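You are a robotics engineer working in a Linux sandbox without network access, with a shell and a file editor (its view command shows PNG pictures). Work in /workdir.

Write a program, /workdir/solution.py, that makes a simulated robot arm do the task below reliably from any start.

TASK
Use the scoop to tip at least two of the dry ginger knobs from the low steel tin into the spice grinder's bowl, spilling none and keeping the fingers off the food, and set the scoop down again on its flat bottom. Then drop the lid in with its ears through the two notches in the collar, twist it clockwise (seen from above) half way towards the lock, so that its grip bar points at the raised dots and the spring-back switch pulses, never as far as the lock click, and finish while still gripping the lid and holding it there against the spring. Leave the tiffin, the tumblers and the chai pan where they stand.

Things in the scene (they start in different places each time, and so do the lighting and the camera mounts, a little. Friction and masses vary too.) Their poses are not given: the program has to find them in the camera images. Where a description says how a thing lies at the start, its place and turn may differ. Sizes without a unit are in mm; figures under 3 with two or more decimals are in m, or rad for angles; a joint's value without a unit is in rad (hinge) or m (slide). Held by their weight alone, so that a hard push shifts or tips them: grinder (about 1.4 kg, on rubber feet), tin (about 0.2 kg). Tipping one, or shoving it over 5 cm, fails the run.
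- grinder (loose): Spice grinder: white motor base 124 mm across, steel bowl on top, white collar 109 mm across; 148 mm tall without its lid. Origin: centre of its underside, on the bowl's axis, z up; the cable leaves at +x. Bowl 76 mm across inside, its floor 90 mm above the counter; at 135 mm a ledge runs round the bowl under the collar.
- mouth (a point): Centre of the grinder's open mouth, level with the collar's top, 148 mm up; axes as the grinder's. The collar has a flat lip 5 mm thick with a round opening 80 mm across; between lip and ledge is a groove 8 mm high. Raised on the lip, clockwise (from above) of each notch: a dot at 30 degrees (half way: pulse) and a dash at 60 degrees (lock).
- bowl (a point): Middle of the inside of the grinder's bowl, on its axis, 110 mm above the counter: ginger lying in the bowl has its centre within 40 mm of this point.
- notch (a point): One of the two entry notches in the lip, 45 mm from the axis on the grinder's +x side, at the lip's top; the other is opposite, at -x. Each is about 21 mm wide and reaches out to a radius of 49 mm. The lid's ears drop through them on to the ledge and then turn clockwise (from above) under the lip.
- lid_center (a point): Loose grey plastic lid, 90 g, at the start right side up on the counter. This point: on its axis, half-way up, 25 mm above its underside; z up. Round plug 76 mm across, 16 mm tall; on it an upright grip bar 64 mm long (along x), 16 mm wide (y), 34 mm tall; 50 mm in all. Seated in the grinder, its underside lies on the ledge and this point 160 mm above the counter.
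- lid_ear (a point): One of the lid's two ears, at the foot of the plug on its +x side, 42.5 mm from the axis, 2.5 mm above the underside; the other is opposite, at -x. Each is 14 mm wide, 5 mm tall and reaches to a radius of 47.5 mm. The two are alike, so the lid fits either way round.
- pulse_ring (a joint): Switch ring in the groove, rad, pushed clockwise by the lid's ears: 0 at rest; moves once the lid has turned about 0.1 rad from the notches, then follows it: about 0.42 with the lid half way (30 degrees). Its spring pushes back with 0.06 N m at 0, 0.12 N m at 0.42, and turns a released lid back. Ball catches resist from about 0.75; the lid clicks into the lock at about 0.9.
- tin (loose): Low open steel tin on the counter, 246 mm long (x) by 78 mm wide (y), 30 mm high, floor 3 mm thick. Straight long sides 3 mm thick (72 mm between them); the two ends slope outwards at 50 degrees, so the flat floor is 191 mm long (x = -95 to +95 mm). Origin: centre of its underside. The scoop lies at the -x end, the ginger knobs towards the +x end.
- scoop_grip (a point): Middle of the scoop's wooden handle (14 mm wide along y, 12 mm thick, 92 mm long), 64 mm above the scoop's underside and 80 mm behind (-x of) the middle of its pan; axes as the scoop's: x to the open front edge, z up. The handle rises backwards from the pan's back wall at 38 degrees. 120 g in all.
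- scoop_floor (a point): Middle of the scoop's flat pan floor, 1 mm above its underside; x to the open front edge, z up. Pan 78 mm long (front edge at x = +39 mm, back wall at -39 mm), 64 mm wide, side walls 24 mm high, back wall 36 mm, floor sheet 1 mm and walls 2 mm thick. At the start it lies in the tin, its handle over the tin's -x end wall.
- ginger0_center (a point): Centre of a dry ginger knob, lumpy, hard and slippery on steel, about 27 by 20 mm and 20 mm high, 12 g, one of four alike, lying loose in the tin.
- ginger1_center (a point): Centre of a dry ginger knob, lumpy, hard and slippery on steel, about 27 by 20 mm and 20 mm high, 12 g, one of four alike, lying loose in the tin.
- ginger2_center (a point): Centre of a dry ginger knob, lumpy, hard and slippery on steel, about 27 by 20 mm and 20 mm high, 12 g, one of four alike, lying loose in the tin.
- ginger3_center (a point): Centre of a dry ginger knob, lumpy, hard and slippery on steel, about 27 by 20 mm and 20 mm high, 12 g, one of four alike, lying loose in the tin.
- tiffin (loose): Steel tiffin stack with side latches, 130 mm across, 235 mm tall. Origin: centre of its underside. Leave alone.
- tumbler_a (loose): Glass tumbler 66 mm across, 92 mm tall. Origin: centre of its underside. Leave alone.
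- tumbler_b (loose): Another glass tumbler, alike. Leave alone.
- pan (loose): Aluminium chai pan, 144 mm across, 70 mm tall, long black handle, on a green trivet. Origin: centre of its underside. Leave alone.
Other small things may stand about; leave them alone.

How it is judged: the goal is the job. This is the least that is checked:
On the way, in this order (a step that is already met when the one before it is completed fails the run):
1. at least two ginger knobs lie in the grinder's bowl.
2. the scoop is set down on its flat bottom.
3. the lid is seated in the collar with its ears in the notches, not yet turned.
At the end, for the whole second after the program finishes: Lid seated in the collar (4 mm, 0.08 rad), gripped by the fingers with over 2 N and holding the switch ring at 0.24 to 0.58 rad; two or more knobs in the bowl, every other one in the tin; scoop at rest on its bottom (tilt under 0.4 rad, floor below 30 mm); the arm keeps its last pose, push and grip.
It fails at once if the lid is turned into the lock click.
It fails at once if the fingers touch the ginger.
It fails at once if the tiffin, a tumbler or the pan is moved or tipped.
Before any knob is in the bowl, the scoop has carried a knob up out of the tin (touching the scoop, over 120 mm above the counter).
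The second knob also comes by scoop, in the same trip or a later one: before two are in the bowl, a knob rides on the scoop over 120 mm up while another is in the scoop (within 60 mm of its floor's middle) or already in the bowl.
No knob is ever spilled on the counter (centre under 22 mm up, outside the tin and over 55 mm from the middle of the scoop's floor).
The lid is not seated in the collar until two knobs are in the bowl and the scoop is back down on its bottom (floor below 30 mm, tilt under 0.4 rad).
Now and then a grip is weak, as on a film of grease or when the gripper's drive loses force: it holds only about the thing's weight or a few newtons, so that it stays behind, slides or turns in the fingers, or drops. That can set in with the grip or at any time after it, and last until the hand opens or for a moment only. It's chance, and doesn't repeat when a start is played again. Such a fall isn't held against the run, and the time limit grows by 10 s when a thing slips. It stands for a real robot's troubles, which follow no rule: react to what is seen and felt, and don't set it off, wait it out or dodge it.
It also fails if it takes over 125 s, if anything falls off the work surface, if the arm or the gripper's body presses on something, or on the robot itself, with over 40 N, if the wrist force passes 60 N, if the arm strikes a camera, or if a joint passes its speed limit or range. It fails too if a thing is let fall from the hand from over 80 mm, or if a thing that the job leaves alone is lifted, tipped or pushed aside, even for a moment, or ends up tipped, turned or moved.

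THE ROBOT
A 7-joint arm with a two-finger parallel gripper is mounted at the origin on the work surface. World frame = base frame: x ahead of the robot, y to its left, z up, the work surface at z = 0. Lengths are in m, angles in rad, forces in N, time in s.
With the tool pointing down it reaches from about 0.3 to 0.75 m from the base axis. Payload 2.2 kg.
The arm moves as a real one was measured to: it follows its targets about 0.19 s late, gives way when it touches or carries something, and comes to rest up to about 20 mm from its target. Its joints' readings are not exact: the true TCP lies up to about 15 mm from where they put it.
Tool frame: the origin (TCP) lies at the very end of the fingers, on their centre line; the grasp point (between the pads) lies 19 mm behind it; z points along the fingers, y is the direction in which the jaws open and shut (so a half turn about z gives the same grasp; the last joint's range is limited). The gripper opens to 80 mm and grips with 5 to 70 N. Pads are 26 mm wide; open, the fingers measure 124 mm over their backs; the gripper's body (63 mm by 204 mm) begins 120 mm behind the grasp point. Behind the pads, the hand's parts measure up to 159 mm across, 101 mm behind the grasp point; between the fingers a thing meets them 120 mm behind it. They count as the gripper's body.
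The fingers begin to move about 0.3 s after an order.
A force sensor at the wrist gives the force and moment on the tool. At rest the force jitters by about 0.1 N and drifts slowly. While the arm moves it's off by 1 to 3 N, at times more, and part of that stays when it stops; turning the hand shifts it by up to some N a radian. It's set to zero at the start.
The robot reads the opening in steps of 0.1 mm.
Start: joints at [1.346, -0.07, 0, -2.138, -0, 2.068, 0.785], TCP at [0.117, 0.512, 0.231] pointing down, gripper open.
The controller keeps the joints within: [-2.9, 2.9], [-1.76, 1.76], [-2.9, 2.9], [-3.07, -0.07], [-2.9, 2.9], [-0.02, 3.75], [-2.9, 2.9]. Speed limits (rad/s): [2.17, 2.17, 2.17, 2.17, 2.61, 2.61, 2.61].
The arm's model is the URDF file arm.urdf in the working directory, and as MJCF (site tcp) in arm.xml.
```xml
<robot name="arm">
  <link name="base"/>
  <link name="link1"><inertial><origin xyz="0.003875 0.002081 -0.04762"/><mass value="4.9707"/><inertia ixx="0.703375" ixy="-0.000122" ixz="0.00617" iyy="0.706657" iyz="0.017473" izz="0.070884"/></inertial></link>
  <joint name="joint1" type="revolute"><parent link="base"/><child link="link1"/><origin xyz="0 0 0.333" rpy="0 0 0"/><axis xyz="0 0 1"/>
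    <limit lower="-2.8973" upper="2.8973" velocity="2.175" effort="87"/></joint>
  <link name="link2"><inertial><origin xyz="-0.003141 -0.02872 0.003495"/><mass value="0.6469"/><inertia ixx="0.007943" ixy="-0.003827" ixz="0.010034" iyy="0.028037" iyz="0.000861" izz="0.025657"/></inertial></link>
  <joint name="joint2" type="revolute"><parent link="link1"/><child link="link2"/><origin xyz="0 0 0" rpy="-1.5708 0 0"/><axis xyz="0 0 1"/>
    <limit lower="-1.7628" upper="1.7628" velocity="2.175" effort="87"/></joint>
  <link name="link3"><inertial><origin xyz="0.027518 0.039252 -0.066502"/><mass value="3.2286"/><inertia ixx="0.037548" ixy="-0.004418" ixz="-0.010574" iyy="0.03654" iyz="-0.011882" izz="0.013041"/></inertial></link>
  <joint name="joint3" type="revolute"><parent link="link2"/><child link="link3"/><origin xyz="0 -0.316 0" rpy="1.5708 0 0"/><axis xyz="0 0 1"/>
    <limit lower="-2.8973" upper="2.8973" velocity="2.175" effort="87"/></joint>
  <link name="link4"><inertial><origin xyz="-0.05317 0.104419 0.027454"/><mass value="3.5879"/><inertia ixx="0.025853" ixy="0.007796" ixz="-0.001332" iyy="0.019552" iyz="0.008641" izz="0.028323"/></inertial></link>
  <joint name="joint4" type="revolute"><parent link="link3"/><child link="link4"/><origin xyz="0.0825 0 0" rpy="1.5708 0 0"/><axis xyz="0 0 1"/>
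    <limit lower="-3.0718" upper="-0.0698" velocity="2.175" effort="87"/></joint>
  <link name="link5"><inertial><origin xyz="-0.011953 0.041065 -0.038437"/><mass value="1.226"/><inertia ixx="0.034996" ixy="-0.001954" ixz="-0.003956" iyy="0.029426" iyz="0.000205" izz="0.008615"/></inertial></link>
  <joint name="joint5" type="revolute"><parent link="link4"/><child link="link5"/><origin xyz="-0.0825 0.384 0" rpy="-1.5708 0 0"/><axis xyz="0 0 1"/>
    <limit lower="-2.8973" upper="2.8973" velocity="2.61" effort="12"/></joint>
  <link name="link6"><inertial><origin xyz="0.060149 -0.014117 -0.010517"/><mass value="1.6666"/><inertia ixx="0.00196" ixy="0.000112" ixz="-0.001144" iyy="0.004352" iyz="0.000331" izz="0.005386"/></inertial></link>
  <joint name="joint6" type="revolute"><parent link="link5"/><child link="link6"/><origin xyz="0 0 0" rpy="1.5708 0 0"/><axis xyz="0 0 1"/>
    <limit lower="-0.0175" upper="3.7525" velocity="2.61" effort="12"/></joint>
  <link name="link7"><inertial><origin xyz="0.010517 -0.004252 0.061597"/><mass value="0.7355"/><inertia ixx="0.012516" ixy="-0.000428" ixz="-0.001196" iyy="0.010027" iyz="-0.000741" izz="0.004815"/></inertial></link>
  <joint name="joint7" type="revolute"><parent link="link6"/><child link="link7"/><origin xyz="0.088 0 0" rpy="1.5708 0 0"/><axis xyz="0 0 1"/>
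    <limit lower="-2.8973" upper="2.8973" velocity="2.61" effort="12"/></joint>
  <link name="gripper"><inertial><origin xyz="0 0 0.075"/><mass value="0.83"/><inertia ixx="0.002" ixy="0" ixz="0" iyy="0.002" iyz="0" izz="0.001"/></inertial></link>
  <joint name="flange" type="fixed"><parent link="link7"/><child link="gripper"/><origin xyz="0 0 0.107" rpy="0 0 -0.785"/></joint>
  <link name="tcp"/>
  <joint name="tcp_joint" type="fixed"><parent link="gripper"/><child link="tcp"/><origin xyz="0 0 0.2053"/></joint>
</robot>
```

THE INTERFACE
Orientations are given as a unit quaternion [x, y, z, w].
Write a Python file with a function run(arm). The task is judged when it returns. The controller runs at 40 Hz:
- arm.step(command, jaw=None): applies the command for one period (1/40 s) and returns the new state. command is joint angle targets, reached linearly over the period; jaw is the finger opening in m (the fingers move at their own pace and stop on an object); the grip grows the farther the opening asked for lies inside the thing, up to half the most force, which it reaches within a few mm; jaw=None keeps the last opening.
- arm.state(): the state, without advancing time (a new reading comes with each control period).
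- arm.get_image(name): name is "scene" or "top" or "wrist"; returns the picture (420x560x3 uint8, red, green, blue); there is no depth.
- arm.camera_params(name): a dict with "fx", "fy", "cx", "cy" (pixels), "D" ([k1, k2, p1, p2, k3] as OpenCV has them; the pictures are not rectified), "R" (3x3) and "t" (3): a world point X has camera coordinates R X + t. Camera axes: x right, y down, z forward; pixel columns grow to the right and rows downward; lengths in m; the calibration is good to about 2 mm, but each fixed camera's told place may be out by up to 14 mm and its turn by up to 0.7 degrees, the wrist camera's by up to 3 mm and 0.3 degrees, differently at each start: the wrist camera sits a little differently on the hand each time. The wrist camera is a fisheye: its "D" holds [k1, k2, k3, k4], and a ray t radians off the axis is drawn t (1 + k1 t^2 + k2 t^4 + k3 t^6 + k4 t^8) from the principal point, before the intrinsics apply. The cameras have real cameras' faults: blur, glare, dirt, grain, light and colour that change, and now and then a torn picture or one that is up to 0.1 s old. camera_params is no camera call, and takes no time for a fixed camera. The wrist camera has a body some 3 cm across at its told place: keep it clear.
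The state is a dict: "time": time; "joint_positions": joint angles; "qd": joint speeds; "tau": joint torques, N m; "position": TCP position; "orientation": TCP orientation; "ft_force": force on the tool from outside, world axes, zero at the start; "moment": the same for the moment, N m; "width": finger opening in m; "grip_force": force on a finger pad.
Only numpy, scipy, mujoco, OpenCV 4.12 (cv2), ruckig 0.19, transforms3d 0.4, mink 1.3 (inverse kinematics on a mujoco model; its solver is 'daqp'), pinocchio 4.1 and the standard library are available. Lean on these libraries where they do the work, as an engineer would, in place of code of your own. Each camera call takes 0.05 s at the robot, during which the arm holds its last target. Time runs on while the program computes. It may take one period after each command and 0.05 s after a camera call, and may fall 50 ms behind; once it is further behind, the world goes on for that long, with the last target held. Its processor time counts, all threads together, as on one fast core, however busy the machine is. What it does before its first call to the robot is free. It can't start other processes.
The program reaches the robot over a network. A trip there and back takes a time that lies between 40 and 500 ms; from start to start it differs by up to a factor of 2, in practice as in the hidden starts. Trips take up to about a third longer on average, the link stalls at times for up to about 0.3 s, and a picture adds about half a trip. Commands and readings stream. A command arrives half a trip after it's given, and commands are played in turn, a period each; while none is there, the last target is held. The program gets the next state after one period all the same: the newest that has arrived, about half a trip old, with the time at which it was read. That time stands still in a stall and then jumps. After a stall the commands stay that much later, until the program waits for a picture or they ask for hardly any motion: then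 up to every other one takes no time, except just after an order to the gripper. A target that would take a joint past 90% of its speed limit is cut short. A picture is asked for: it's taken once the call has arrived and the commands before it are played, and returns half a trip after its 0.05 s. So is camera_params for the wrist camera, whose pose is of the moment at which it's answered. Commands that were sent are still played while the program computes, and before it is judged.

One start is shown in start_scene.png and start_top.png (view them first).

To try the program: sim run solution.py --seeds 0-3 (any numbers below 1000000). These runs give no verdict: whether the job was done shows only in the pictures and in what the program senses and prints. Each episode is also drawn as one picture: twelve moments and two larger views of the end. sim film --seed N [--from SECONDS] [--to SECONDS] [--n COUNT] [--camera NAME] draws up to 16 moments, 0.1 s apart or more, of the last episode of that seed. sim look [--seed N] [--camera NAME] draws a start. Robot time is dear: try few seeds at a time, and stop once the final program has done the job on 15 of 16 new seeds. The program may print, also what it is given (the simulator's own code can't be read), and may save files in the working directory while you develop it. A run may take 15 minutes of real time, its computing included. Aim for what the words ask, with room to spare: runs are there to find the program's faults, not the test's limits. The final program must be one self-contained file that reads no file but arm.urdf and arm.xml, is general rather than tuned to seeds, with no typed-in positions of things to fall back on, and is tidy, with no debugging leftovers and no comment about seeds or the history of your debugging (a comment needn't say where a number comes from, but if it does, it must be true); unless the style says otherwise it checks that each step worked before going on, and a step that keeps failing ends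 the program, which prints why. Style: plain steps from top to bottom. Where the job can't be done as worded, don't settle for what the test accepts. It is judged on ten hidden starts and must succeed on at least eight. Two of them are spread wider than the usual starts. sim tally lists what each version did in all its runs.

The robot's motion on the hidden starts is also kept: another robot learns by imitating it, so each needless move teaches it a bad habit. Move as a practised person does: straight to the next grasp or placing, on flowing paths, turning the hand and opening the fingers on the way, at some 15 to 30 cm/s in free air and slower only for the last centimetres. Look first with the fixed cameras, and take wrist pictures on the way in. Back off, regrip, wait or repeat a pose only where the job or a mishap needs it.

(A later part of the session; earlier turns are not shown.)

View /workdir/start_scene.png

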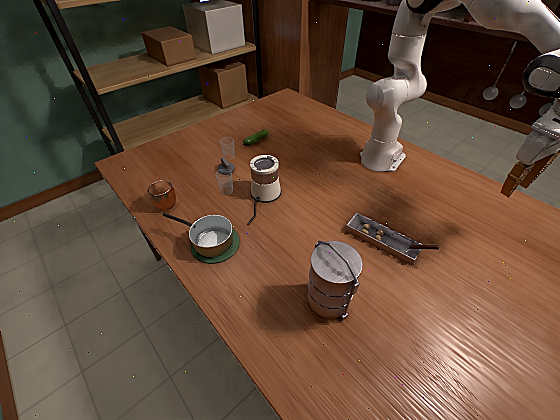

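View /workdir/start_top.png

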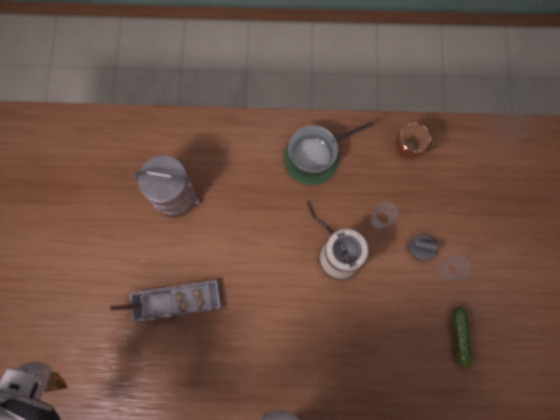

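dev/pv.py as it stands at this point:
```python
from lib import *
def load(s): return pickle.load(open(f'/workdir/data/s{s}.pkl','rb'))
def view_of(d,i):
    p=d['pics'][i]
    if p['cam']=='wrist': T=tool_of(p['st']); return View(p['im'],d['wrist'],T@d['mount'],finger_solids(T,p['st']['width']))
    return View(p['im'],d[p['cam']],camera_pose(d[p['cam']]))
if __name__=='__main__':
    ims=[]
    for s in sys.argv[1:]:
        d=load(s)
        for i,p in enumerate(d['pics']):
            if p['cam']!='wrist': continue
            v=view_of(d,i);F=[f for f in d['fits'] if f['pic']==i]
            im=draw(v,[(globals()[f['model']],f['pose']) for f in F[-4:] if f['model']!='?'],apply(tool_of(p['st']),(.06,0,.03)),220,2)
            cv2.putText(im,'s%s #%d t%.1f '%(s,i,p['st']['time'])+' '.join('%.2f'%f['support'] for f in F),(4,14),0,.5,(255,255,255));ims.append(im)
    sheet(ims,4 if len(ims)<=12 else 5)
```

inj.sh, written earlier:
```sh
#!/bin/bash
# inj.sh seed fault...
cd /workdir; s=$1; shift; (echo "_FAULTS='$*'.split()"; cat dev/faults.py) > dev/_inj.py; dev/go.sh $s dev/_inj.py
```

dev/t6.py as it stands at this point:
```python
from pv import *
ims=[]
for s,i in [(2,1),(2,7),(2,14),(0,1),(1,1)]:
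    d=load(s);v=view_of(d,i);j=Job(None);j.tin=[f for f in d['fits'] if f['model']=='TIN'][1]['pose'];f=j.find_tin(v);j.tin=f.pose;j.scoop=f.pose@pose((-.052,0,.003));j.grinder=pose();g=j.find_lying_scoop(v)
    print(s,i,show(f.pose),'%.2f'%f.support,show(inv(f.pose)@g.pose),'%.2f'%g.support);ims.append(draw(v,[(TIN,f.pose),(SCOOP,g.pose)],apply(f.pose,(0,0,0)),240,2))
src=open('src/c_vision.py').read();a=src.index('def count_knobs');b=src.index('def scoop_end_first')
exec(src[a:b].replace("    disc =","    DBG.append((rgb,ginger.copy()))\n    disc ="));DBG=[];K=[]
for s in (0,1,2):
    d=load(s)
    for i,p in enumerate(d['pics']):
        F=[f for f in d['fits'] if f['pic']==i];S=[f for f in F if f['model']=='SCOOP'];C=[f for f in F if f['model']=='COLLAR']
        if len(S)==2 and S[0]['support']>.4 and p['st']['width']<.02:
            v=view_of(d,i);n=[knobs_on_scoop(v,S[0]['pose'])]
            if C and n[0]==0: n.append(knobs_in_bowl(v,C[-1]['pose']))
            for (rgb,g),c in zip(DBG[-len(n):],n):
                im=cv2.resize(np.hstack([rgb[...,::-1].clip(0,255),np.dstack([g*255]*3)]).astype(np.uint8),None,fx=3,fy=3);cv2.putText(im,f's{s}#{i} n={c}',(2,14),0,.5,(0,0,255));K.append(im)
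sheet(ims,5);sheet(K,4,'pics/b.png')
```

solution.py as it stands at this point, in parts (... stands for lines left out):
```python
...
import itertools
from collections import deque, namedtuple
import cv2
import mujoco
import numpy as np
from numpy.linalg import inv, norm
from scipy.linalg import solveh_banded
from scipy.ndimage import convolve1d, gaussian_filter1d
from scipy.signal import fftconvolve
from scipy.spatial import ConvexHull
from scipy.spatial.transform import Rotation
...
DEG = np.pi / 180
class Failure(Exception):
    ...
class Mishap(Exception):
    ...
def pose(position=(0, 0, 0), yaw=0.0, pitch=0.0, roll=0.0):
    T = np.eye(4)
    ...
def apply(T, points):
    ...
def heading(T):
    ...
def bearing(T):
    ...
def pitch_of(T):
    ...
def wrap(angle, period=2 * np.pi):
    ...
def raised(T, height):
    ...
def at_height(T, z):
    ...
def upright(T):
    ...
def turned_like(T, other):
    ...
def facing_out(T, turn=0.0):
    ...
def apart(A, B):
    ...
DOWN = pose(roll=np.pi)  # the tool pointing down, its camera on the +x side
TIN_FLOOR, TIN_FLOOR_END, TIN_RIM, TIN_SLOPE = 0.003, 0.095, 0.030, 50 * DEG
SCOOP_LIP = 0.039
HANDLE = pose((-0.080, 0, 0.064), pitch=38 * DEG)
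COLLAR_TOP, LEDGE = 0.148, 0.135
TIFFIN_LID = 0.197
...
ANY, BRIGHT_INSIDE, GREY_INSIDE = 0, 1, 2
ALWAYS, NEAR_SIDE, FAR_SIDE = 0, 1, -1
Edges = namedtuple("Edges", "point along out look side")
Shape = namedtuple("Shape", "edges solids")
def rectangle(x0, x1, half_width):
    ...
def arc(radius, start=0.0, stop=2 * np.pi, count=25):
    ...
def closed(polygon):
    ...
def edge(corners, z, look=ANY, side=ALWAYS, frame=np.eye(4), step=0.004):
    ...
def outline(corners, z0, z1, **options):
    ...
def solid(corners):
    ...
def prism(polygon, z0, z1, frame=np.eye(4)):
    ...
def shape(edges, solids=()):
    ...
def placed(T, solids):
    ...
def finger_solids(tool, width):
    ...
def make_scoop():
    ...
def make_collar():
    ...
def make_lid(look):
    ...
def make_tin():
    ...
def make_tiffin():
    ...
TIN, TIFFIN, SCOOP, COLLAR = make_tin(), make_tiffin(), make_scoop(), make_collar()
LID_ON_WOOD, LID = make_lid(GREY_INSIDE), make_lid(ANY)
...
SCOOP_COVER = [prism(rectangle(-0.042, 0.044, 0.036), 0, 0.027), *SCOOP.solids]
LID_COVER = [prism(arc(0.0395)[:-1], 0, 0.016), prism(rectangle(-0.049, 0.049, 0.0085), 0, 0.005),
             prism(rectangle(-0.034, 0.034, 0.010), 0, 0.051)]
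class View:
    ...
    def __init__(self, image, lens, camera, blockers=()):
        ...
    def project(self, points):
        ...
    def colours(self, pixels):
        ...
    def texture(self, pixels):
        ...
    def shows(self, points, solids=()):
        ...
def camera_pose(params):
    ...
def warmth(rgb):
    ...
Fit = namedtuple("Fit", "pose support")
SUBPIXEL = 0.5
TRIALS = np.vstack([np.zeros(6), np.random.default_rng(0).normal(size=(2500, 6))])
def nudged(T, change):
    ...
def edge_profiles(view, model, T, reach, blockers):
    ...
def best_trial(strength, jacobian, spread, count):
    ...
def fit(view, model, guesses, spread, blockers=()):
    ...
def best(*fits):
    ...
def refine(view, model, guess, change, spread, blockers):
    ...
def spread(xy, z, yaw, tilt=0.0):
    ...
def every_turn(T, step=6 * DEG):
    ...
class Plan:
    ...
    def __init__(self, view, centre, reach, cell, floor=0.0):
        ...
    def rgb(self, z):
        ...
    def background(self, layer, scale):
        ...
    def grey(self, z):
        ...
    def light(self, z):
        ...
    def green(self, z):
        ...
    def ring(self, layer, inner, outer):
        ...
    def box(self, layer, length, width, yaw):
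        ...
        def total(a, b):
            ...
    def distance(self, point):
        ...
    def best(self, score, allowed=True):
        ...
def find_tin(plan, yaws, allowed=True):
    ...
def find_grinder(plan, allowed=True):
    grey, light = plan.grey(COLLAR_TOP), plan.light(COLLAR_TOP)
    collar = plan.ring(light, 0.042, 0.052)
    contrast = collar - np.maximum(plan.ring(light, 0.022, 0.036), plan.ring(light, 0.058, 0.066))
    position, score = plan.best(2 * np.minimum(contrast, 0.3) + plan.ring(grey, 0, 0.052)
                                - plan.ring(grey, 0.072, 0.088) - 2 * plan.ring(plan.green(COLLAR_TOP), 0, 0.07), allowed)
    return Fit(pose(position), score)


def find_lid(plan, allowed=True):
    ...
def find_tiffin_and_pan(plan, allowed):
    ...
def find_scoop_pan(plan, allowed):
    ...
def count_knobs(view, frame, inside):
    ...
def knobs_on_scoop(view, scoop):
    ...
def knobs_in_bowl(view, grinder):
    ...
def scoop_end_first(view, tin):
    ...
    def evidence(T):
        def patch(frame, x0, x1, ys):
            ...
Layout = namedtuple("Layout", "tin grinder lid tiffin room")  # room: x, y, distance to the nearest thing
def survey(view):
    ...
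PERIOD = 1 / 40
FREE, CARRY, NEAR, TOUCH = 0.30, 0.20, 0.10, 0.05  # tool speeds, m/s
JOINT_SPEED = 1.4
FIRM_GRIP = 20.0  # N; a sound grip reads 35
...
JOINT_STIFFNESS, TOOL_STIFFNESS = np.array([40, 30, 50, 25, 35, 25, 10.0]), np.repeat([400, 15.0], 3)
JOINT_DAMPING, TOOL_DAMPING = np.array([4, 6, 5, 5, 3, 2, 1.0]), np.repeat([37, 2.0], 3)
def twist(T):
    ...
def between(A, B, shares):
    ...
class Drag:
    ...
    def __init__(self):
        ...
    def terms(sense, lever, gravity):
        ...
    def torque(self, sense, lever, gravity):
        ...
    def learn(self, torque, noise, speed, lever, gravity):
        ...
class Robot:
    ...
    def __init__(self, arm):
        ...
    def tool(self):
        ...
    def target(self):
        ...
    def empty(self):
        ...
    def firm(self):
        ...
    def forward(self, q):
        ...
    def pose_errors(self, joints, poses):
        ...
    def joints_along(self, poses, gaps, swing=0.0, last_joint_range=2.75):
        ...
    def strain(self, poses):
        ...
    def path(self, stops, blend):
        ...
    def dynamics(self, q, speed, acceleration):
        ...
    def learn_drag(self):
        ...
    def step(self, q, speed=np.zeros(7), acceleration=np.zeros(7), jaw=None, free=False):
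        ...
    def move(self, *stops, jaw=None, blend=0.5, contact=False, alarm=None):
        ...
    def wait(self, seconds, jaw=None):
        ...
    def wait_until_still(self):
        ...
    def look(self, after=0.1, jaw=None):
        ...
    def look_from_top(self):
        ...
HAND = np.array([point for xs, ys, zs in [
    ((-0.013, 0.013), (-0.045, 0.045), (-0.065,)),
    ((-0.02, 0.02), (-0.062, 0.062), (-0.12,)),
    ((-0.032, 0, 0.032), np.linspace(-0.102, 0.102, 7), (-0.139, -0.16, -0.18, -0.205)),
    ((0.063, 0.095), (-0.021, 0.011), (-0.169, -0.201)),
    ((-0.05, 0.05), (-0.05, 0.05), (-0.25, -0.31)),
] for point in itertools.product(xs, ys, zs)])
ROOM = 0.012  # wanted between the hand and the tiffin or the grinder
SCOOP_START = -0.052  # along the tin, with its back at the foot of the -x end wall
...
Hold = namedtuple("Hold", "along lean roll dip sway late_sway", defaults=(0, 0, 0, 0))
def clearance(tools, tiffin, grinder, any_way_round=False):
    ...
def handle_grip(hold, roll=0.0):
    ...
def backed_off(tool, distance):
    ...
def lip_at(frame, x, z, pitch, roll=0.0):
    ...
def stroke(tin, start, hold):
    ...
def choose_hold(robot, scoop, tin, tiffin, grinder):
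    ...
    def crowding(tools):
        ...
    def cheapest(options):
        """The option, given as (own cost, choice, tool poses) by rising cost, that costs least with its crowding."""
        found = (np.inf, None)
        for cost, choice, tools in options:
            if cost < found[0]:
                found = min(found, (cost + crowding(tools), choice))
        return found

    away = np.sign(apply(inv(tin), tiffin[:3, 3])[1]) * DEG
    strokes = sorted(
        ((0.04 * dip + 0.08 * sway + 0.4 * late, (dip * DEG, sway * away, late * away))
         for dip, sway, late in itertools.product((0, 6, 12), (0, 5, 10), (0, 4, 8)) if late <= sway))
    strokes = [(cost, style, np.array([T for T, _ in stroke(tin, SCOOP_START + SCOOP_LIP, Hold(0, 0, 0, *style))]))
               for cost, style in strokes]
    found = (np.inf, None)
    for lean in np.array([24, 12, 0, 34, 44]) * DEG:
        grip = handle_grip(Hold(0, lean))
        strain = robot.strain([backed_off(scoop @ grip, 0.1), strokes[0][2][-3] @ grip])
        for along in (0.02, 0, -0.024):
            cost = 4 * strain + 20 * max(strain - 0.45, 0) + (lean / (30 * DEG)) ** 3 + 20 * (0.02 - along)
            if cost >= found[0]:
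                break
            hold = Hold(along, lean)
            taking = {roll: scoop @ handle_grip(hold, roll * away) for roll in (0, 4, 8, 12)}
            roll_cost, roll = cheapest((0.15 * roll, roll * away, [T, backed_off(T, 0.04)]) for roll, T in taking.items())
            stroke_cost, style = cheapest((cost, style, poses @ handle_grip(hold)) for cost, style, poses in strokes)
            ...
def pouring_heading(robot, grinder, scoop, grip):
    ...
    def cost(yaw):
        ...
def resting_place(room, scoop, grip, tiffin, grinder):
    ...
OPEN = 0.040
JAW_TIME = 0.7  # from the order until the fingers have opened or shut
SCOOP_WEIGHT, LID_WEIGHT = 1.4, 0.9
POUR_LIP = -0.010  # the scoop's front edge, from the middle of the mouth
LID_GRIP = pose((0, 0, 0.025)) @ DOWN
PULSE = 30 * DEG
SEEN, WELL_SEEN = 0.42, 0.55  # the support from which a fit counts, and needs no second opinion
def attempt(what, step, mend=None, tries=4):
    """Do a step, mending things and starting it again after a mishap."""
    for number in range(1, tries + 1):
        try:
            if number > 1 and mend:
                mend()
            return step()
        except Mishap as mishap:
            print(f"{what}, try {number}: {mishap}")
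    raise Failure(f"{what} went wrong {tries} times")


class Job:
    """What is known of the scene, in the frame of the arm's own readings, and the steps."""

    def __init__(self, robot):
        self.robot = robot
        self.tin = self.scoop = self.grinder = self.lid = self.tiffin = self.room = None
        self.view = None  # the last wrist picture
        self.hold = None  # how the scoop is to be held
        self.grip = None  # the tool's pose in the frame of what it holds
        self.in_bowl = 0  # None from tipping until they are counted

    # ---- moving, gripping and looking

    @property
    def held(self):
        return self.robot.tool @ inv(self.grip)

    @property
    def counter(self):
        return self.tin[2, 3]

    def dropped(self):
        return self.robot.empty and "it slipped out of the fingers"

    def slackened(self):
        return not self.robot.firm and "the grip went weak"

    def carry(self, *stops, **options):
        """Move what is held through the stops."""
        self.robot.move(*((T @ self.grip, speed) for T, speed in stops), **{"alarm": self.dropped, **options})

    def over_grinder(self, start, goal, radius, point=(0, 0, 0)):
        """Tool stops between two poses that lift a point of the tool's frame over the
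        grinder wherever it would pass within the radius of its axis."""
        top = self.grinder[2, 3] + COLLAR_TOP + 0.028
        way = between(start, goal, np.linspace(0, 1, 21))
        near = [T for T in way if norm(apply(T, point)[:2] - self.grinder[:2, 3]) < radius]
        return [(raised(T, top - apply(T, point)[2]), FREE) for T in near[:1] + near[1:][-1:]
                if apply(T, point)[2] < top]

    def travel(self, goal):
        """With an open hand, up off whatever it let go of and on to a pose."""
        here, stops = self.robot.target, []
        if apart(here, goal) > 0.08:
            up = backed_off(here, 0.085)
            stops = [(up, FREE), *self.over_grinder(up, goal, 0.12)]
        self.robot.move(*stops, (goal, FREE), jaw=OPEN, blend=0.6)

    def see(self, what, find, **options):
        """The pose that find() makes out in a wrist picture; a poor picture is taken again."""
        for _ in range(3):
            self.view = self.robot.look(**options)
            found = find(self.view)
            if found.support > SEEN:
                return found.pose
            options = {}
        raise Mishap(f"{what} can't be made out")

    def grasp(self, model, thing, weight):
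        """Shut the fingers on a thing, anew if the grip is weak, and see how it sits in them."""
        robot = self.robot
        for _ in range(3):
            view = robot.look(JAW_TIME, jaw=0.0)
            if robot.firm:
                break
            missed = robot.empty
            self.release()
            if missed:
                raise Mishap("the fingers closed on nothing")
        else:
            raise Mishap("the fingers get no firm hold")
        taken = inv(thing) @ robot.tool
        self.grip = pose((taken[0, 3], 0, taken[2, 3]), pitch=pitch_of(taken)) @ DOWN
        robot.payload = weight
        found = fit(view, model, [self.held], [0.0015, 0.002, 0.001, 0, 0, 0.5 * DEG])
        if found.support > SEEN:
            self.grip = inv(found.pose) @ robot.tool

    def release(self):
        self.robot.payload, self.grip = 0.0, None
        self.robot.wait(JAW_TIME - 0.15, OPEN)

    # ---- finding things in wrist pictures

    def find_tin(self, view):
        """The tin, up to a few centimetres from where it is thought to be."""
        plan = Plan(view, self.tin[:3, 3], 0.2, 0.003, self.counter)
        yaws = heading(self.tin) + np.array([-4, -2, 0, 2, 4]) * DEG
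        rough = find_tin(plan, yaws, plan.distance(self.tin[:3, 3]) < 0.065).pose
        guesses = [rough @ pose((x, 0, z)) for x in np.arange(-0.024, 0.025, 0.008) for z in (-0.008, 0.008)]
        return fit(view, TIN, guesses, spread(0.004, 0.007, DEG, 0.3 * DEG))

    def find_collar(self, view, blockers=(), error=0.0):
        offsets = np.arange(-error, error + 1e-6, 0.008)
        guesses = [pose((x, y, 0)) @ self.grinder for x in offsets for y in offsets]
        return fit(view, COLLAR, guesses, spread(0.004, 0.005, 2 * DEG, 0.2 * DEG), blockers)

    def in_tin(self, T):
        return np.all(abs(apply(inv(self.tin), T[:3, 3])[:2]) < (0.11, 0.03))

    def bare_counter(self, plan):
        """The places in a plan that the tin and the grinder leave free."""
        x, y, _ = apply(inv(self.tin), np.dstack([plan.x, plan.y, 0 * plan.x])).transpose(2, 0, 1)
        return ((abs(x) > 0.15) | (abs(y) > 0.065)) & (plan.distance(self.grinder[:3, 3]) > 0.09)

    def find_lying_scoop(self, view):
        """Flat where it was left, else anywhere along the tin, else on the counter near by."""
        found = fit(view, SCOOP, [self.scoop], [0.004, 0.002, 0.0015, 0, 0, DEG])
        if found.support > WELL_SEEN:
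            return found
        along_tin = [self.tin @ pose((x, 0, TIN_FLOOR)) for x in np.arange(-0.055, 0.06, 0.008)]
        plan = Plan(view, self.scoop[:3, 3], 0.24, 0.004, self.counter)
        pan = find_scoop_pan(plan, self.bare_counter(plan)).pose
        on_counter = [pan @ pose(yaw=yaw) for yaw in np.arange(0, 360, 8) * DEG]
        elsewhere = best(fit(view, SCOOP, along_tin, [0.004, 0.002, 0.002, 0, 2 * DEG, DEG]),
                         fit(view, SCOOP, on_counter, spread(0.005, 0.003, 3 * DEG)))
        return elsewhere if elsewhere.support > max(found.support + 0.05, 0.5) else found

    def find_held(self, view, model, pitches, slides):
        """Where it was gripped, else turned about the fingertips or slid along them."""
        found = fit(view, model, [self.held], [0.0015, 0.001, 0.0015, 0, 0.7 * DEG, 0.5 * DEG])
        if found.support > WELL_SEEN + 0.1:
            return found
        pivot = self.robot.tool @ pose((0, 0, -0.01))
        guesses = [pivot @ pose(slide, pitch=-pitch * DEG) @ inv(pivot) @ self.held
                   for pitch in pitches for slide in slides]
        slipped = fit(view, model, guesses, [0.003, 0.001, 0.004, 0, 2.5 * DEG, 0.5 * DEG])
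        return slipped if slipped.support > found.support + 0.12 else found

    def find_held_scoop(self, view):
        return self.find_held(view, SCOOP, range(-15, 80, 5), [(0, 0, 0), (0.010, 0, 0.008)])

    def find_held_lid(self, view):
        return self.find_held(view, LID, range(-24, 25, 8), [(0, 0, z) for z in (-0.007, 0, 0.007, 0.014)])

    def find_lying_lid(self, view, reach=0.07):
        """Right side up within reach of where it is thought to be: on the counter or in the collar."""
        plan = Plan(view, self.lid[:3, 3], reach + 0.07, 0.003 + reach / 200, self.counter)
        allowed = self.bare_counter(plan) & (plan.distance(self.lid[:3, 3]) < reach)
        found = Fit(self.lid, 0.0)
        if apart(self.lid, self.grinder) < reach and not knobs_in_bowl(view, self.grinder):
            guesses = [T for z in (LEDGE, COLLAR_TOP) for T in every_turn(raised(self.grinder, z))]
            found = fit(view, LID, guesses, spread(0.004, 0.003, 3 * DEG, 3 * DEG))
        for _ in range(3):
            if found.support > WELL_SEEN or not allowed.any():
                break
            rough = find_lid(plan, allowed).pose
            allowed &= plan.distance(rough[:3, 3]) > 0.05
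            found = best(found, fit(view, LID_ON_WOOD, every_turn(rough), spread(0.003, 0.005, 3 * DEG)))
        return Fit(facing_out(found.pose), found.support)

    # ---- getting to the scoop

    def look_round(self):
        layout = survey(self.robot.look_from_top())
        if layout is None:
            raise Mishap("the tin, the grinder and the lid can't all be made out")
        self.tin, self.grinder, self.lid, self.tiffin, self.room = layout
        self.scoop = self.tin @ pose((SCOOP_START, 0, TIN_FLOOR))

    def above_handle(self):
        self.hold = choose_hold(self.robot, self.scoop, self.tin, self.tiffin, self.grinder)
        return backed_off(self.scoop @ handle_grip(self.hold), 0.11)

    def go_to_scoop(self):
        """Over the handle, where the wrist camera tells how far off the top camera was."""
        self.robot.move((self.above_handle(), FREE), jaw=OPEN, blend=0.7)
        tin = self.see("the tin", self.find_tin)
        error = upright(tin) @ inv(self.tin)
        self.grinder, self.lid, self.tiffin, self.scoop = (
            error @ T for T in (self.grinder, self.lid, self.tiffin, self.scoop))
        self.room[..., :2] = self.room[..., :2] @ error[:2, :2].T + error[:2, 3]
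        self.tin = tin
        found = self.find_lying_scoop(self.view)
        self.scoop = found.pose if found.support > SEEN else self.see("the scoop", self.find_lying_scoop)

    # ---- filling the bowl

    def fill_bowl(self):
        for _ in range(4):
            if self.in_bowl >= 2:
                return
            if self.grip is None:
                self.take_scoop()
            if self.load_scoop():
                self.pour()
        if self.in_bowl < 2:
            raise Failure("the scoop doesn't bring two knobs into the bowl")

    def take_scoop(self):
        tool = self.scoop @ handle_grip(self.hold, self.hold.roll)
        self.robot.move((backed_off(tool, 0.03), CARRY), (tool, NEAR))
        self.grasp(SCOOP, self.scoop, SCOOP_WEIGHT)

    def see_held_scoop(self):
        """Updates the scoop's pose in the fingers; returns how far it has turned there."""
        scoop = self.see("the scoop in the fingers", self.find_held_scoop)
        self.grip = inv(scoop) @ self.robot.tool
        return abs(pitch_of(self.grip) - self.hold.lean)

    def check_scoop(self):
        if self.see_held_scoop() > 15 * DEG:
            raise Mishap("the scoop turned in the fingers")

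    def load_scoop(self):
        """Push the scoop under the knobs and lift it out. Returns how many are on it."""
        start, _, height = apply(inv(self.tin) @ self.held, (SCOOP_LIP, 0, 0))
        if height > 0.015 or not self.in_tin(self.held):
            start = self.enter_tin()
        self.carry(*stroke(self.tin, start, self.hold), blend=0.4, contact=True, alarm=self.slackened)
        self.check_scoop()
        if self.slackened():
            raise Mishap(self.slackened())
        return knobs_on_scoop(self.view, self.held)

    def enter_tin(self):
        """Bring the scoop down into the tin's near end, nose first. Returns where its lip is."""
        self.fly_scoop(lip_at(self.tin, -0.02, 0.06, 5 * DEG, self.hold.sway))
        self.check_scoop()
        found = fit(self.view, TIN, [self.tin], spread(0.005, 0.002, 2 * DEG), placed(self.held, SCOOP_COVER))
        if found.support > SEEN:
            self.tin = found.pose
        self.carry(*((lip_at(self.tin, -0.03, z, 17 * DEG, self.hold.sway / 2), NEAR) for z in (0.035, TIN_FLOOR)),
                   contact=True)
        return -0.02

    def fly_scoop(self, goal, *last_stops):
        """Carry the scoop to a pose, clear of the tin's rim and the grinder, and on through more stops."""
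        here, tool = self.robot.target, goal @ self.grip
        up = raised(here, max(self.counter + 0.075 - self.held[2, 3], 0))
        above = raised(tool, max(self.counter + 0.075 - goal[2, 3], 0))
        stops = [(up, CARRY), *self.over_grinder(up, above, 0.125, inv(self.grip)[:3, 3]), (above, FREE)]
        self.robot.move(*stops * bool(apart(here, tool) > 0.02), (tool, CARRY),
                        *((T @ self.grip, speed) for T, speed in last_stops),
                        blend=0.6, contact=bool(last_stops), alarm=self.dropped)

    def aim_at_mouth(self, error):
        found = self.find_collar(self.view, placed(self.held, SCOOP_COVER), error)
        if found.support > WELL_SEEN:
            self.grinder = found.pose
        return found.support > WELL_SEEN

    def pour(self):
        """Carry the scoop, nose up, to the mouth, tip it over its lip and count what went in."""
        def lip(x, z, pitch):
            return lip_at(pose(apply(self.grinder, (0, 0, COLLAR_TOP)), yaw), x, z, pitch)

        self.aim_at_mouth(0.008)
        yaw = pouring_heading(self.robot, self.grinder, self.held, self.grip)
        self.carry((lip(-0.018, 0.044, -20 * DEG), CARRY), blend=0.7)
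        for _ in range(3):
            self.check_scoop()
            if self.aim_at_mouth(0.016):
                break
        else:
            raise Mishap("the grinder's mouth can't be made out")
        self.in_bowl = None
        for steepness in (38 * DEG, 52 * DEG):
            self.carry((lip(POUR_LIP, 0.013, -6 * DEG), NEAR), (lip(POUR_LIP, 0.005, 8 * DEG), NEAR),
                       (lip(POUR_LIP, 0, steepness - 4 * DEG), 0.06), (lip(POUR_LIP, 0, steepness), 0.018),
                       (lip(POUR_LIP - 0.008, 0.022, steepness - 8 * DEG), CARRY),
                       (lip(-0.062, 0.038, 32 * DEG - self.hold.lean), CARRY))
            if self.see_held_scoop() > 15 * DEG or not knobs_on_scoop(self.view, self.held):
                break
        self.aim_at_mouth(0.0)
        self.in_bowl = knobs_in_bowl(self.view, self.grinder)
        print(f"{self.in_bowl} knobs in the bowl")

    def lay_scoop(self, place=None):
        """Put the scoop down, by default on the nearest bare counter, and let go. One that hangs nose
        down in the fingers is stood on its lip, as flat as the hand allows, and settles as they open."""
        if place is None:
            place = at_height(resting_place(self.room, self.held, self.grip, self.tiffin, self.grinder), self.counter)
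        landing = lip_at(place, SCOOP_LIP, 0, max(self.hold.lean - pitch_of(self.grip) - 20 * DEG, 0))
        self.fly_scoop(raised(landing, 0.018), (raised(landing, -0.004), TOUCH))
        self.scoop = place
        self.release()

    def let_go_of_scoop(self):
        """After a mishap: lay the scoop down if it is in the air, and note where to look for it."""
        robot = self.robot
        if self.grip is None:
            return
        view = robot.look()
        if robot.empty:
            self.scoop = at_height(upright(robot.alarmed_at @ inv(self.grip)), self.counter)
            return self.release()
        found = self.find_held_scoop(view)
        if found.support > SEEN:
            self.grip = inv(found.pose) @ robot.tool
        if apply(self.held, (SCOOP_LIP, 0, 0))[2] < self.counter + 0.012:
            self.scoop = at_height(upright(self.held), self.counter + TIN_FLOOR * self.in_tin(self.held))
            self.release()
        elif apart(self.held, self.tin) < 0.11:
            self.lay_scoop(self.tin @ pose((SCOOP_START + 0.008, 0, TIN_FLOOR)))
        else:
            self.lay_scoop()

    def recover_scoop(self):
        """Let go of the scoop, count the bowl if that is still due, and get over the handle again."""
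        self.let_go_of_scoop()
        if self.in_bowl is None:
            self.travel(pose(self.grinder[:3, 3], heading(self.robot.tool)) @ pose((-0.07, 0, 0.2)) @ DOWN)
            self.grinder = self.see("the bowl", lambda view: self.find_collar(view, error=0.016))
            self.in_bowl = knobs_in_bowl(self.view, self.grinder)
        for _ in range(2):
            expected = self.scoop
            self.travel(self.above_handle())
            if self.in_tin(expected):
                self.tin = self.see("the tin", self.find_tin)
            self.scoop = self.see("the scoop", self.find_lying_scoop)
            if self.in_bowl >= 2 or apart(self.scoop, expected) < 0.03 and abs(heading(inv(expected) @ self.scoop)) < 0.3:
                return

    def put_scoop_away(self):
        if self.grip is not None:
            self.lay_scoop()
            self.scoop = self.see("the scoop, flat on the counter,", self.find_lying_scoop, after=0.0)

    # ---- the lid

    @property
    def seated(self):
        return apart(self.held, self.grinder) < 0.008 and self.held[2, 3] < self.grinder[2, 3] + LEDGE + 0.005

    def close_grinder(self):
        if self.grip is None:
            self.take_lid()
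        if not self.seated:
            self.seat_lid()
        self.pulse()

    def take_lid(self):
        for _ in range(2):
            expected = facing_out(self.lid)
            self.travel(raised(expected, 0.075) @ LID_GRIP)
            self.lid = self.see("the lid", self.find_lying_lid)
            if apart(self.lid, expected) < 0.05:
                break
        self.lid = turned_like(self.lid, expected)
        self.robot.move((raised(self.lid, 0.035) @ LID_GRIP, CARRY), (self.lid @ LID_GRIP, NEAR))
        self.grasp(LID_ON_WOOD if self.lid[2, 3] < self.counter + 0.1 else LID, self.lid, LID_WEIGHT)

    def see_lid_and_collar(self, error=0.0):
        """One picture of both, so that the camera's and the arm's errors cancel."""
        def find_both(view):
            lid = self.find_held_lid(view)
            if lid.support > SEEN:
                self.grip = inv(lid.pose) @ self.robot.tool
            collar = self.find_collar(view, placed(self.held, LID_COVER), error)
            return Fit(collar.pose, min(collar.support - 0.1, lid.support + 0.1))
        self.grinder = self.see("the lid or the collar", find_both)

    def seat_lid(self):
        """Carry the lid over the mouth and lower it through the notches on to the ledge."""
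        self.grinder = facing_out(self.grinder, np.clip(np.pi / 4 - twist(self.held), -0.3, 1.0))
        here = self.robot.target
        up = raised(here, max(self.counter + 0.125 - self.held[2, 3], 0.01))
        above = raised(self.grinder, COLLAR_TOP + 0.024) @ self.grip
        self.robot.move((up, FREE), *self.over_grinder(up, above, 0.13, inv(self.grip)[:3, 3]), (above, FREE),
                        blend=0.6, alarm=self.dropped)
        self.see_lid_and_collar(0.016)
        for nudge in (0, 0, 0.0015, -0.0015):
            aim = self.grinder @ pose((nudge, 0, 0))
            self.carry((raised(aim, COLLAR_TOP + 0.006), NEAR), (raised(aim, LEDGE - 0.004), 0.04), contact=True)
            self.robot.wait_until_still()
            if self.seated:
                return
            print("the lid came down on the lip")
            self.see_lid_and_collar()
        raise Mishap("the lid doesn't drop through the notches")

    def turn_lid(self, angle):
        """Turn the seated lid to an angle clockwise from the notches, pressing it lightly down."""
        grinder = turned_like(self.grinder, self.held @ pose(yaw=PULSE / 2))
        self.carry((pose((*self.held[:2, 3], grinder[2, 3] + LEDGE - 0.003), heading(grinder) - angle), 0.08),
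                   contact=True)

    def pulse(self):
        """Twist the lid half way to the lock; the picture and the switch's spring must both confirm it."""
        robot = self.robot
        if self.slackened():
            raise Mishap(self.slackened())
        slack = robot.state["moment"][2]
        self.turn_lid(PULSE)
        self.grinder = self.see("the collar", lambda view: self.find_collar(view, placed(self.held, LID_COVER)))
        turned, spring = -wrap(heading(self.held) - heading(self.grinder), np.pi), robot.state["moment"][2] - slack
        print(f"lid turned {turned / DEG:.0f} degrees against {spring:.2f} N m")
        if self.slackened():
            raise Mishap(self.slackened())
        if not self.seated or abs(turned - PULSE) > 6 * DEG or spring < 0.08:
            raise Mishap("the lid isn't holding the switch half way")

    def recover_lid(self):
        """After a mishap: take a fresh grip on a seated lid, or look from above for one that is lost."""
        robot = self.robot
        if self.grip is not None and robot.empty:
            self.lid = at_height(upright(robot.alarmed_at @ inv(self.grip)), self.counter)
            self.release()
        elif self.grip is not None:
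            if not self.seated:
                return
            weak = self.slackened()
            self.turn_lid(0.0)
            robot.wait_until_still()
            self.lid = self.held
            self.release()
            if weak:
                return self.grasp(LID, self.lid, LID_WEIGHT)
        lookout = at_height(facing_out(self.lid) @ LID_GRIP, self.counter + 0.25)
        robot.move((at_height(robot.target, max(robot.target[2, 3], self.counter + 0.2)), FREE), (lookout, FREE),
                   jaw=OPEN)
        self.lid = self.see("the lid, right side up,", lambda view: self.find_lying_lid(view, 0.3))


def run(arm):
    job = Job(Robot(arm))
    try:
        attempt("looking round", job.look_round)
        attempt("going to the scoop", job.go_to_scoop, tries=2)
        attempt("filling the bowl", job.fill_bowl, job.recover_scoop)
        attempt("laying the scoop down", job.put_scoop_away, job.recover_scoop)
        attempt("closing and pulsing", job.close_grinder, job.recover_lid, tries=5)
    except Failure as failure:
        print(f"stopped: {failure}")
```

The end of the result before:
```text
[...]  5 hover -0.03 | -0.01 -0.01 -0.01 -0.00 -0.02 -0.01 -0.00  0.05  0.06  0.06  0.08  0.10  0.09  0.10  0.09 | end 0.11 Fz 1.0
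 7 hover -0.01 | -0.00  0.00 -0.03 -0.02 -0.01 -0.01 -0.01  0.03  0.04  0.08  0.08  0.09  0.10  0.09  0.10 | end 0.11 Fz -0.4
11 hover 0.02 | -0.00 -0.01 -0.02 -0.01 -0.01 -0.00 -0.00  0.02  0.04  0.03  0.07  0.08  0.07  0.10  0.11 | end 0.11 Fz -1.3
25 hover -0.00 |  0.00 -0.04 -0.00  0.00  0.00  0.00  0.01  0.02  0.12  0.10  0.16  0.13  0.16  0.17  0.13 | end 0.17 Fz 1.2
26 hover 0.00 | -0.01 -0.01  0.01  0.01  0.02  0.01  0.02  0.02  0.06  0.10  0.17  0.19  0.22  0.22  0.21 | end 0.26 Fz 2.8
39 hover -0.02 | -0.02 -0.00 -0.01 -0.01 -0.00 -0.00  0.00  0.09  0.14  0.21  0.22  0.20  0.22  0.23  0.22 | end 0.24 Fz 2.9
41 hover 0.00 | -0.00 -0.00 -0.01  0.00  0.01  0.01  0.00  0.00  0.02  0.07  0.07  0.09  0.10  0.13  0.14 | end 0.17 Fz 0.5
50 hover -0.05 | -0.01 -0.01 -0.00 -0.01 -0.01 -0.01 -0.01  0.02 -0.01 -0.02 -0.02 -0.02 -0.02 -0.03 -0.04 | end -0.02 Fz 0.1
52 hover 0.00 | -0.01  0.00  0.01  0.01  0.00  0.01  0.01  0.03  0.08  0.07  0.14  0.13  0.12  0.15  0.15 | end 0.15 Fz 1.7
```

```bash
cd /workdir && python - <<'E'
def sub(f,a,b):
    s=open(f).read(); assert s.count(a)==1,(f,a); open(f,'w').write(s.replace(a,b))
def cut(f,a,b,new):
    s=open(f).read(); i=s.index(a); j=s.index(b,i); open(f,'w').write(s[:i]+new+s[j:])
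f='src/f_job.py'
sub(f,'''            self.grip = inv(found.pose) @ robot.tool

    def release''','''            seen = inv(found.pose) @ robot.tool
            seen[0, 3] = (seen[0, 3] + self.grip[0, 3]) / 2  # lengthwise, this picture is no better than the last
            self.grip = seen

    def release''')
cut(f,'    def find_held(self','    def find_lying_lid','''    def find_held_scoop(self, view):
        """Where it was gripped, else turned about the fingertips or slid along them."""
        found = fit(view, SCOOP, [self.held], [0.0015, 0.001, 0.0015, 0, 0.7 * DEG, 0.5 * DEG])
        if found.support > WELL_SEEN + 0.1:
            return found
        pivot = self.robot.tool @ pose((0, 0, -0.01))
        guesses = [pivot @ pose(slide, pitch=-pitch * DEG) @ inv(pivot) @ self.held
                   for pitch in range(-15, 80, 5) for slide in [(0, 0, 0), (0.010, 0, 0.008)]]
        slipped = fit(view, SCOOP, guesses, [0.003, 0.001, 0.004, 0, 2.5 * DEG, 0.5 * DEG])
        return slipped if slipped.support > found.support + 0.12 else found

''')
sub(f,'''        self.aim_at_mouth(0.0)
        self.in_bowl = knobs_in_bowl(self.view, self.grinder)
        print(f"{self.in_bowl} knobs in the bowl")
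''','''        self.aim_at_mouth(0.0)
        self.look_into_bowl()

    def look_into_bowl(self):
        """Count the knobs in the last picture; it also shows both notches, so make sure of them."""
        covered = placed(self.held, SCOOP_COVER) if self.grip is not None else ()
        same, turned = (fit(self.view, COLLAR, guesses, spread(0.001, 0.001, 3 * DEG), covered)
                        for guesses in ([self.grinder], every_turn(self.grinder, 10 * DEG)))
        if turned.support > max(same.support + 0.06, WELL_SEEN):
            self.grinder = turned.pose
        self.in_bowl = knobs_in_bowl(self.view, self.grinder)
        print(f"{self.in_bowl} knobs counted in the bowl")
''')
sub(f,'''            self.in_bowl = knobs_in_bowl(self.view, self.grinder)
        for _ in range(2):''','''            self.look_into_bowl()
        for _ in range(2):''')
sub(f,'''            if self.in_bowl >= 2 or apart(self.scoop, expected) < 0.03 and abs(heading(inv(expected) @ self.scoop)) < 0.3:
''','''            in_line = apart(self.scoop, expected) < 0.03 and abs(heading(inv(expected) @ self.scoop)) < 0.3
            if in_line or self.in_bowl >= 2:
''')
sub(f,'''        self.view = None  # the last''','''        self.lid_place = None  # where the lid last lay on the counter
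        self.view = None  # the last''')
cut(f,'    # ---- the lid','def run(arm)','''    # ---- the lid

    @property
    def seated(self):
        return apart(self.held, self.grinder) < 0.008 and self.held[2, 3] < self.grinder[2, 3] + LEDGE + 0.004

    def close_grinder(self):
        if self.grip is None:
            self.take_lid()
        if not self.seated:
            self.seat_lid()
        self.pulse()

    def take_lid(self):
        for _ in range(2):
            expected = facing_out(self.lid)
            self.travel(raised(expected, 0.075) @ LID_GRIP)
            self.lid = self.see("the lid", self.find_lying_lid)
            if apart(self.lid, expected) < 0.05:
                break
        self.lid = turned_like(self.lid, expected)
        on_counter = self.lid[2, 3] < self.counter + 0.1
        if on_counter:
            self.lid_place = self.lid
        self.robot.move((raised(self.lid, 0.035) @ LID_GRIP, CARRY), (self.lid @ LID_GRIP, NEAR))
        self.grasp(LID_ON_WOOD if on_counter else LID, self.lid, LID_WEIGHT)

    def fly_lid(self, goal, *last_stops):
        """Lift the lid and carry it, clear of the grinder, to a pose and on through more stops."""
        here, above = self.robot.target, goal @ self.grip
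        up = raised(here, max(self.counter + 0.125 - self.held[2, 3], 0.01))
        self.robot.move((up, FREE), *self.over_grinder(up, above, 0.13, inv(self.grip)[:3, 3]), (above, FREE),
                        *((T @ self.grip, speed) for T, speed in last_stops),
                        blend=0.6, contact=bool(last_stops), alarm=self.dropped)

    def see_collar(self, error=0.0):
        """The collar round the held lid, seen as the lid was, so that the camera's and the arm's errors cancel."""
        self.grinder = self.see("the collar",
                                lambda view: self.find_collar(view, placed(self.held, LID_COVER), error))

    def seat_lid(self):
        """Carry the lid over the mouth and lower it through the notches on to the ledge."""
        self.grinder = facing_out(self.grinder, np.clip(np.pi / 4 - twist(self.held), -0.3, 1.0))
        self.fly_lid(raised(self.grinder, COLLAR_TOP + 0.024))
        for nudge in (0, 0.002, -0.002):
            self.see_collar(0.0 if nudge else 0.016)
            aim = self.grinder @ pose((nudge, 0, 0))
            self.carry((raised(aim, COLLAR_TOP + 0.006), NEAR), (raised(aim, LEDGE - 0.005), 0.04), contact=True)
            self.robot.wait_until_still()
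            if self.seated:
                return
            print("the lid came down on the lip")
        raise Mishap("the lid doesn't drop through the notches")

    def turn_lid(self, angle):
        """Turn the seated lid to an angle clockwise from the notches, pressing it lightly down."""
        grinder = turned_like(self.grinder, self.held @ pose(yaw=PULSE / 2))
        self.carry((pose((*self.held[:2, 3], grinder[2, 3] + LEDGE - 0.004), heading(grinder) - angle), 0.08),
                   contact=True)

    def pulse(self):
        """Twist the lid half way to the lock; the picture and the switch's spring must both confirm it."""
        robot = self.robot
        if self.slackened():
            raise Mishap(self.slackened())
        slack = robot.state["moment"][2]
        self.turn_lid(PULSE)
        self.see_collar()
        turned, spring = -wrap(heading(self.held) - heading(self.grinder), np.pi), robot.state["moment"][2] - slack
        print(f"lid turned {turned / DEG:.0f} degrees against {spring:.2f} N m")
        if self.slackened():
            raise Mishap(self.slackened())
        if not self.seated or abs(turned - PULSE) > 6 * DEG or spring < 0.07:
            raise Mishap("the lid isn't holding the switch half way")

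    def put_lid_back(self):
        """Lay the lid where it lay, to take it afresh: it may have shifted in the fingers."""
        if self.seated:
            self.carry((raised(self.held, 0.015), TOUCH), contact=True)
            self.robot.wait_until_still()
            if self.seated:
                raise Mishap("the lid's ears are caught under the lip")
        self.lid = turned_like(self.lid_place, self.held)
        self.fly_lid(raised(self.lid, 0.125), (raised(self.lid, 0.025), CARRY), (raised(self.lid, -0.003), TOUCH))
        self.release()

    def recover_lid(self):
        """After a mishap: renew a weak grip on the seated lid, put back one that won't go in,
        or look from above for one that is lost."""
        robot = self.robot
        if self.grip is not None and not robot.empty:
            seated, weak = self.seated, self.slackened()
            if seated:
                self.turn_lid(0.0)
                robot.wait_until_still()
            if not (seated and weak):
                return self.put_lid_back()
            self.lid = self.held
            self.release()
            return self.grasp(LID, self.lid, LID_WEIGHT)
        if self.grip is not None:
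            self.lid = at_height(upright(robot.alarmed_at @ inv(self.grip)), self.counter)
            self.release()
        here, lookout = robot.target, at_height(facing_out(self.lid) @ LID_GRIP, self.counter + 0.25)
        robot.move((at_height(here, max(here[2, 3], self.counter + 0.2)), FREE), (lookout, FREE), jaw=OPEN)
        self.lid = self.see("the lid, right side up,", lambda view: self.find_lying_lid(view, 0.3))


''')
sub('src/c_vision.py','''    position, score = plan.best(2 * np.minimum(contrast, 0.3) + plan.ring(grey, 0, 0.052)
                                - plan.ring(grey, 0.072, 0.088) - 2 * plan.ring(plan.green(COLLAR_TOP), 0, 0.07), allowed)''','''    position, score = plan.best(2 * np.minimum(contrast, 0.3) + plan.ring(grey, 0, 0.052)
                                - plan.ring(grey, 0.072, 0.088) - 2 * plan.ring(plan.green(COLLAR_TOP), 0, 0.07),
                                allowed)''')
sub('src/e_plan.py','''            roll_cost, roll = cheapest((0.15 * roll, roll * away, [T, backed_off(T, 0.04)]) for roll, T in taking.items())''','''            roll_cost, roll = cheapest((0.15 * roll, roll * away, [T, backed_off(T, 0.04)])
                                       for roll, T in taking.items())''')
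f='dev/faults.py'
cut(f,'_slc = ','_kos,','''_slc = Job.see_collar
def _slc2(self, *a):
    _slc(self, *a)
    if _once('lid_drops_on_collar'): _arm_weak(0.0, 0.02, True, 40)
    elif _once('lid_on_lip'): self.grinder = self.grinder @ pose((0.004, 0.002, 0))
    elif _once('grip_wrong'): self.grip = pose((0.007, 0, 0)) @ self.grip
Job.see_collar = _slc2
''')
E
cat src/*.py > solution.py; python - <<'E'
import sys;sys.path.insert(0,'/workdir/dev')
from pv import *
# notch search on the recorded pictures after the pour
import time
for s in (31,33,9,3,4,5,7,11,25,26,39,41,50,51,52):
    d=load(s);i=[i for i,p in enumerate(d['pics']) if 'pour' in p['where']][-1];v=view_of(d,i);g=[f for f in d['fits'] if f['pic']==i and f['model']=='COLLAR'][-1]
    t=time.process_time();o=[]
    for err in (0,14,70):
        G=g['pose']@pose(yaw=err*DEG)
        a,b=(fit(v,COLLAR,x,spread(.001,.001,3*DEG),g['blockers']) for x in([G],every_turn(G,10*DEG)))
        o.append('%.2f %.2f %5.1f'%(a.support,b.support,wrap(heading(b.pose)-heading(g['pose']),np.pi)/DEG))
    print(s,' | '.join(o),'%.2fs'%((time.process_time()-t)/3))
E
```

```text
31 0.87 0.87   1.8 | 0.74 0.87   1.4 | 0.73 0.87   1.8 0.49s
33 0.90 0.90  -0.3 | 0.73 0.89   0.5 | 0.61 0.90  -0.3 0.49s
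9 0.86 0.88  -0.3 | 0.70 0.83   0.5 | 0.63 0.88  -0.3 0.49s
3 0.81 0.82   0.2 | 0.69 0.81  -1.3 | 0.61 0.82   0.2 0.49s
4 0.88 0.88  -1.9 | 0.71 0.88  -1.4 | 0.63 0.88  -1.9 0.46s
5 0.78 0.79   2.1 | 0.69 0.80  -0.5 | 0.59 0.79   2.1 0.47s
7 0.85 0.85   0.0 | 0.74 0.85  -2.1 | 0.67 0.85   0.0 0.45s
11 0.79 0.77   2.5 | 0.67 0.78   2.1 | 0.57 0.77   2.5 0.45s
25 0.92 0.92  -0.0 | 0.77 0.91   0.5 | 0.68 0.92  -0.0 0.44s
26 0.94 0.94  -0.2 | 0.80 0.94   0.2 | 0.68 0.94  -0.2 0.48s
39 0.89 0.89   0.1 | 0.78 0.90  -2.0 | 0.66 0.89   0.1 0.45s
41 0.95 0.95  -0.1 | 0.80 0.94   0.3 | 0.69 0.95  -0.1 0.46s
50 0.88 0.88   0.0 | 0.74 0.87   0.4 | 0.64 0.88   0.0 0.47s
51 0.88 0.88   0.3 | 0.75 0.87  -1.2 | 0.63 0.88   0.3 0.46s
52 0.91 0.91   0.2 | 0.80 0.91  -1.4 | 0.67 0.91   0.2 0.45s
```

```bash
cd /workdir && python - <<'E'
def sub(f,a,b):
    s=open(f).read(); assert s.count(a)==1,(f,a); open(f,'w').write(s.replace(a,b))
f='src/f_job.py'
sub(f,'''        same, turned = (fit(self.view, COLLAR, guesses, spread(0.001, 0.001, 3 * DEG), covered)
                        for guesses in ([self.grinder], every_turn(self.grinder, 10 * DEG)))
        if turned.support > max(same.support + 0.06, WELL_SEEN):
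            self.grinder = turned.pose
''','''        found = self.find_collar(self.view, covered)
        if found.support < 0.82:
            turned = fit(self.view, COLLAR, every_turn(found.pose, 10 * DEG), spread(0.001, 0.001, 3 * DEG), covered)
            found = turned if turned.support > found.support + 0.06 else found
        if found.support > WELL_SEEN:
            self.grinder = found.pose
''')
sub(f,'''        self.aim_at_mouth(0.0)
''','')
E
dev/inj.sh 51 scoop_drive_late lid_on_lip lid_weak_twist; dev/inj.sh 53 one_in_bowl grip_wrong; dev/inj.sh 54 lid_drops_on_collar
```

```text
seed 51: ran (46.58 s, 0.74 s of it while the program computed)
  peaks (forces smoothed over 0.04 s; joint_speed as a share of its limit): {'wrist_N': 10.86, 'joint_speed': 0.5}
  printed:
    INJECT scoop_drive_late
    filling the bowl, try 1: the grip went weak
    4 knobs counted in the bowl
    INJECT lid_on_lip
    INJECT lid_weak_twist
    lid turned 29 degrees against 0.17 N m
    closing and pulsing, try 1: the grip went weak
    lid turned 30 degrees against 0.25 N m
    end grip 35 mz 0.20
    hold [20 24  0  0  0  0] weak [8.6, 9.3, 9.6, 9.9, 10.2, 10.5, 10.8, 11.1, 11.4, 11.7, 38.3, 38.6, 39.3, 39.6, 39.9, 40.2, 40.5, 40.8, 41.1]
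seed 51 drawn, picture: /workdir/pics/film_32_51.png
1 run
seed 53: ran (66.4 s, 0.9 s of it while the program computed)
  peaks (forces smoothed over 0.04 s; joint_speed as a share of its limit): {'wrist_N': 12.42, 'joint_speed': 0.55}
  printed:
    INJECT one_in_bowl
    1 knobs counted in the bowl
    2 knobs counted in the bowl
    INJECT grip_wrong
    the lid came down on the lip
    the lid came down on the lip
    the lid came down on the lip
    closing and pulsing, try 1: the lid doesn't drop through the notches
    lid turned 29 degrees against 0.13 N m
    end grip 35 mz 0.08
    hold [20 34  0  0  0  0] weak []
seed 53 drawn, picture: /workdir/pics/film_33_53.png
1 run
seed 54: ran (38.4 s, 0.68 s of it while the program computed)
  peaks (forces smoothed over 0.04 s; joint_speed as a share of its limit): {'wrist_N': 3.63, 'joint_speed': 0.53}
  printed:
    4 knobs counted in the bowl
    INJECT lid_drops_on_collar
    closing and pulsing, try 1: the grip went weak
    lid turned 31 degrees against 0.12 N m
    end grip 35 mz 0.06
    hold [ 0 34  0  0  0  0] weak []
seed 54 drawn, picture: /workdir/pics/film_34_54.png
1 run
```

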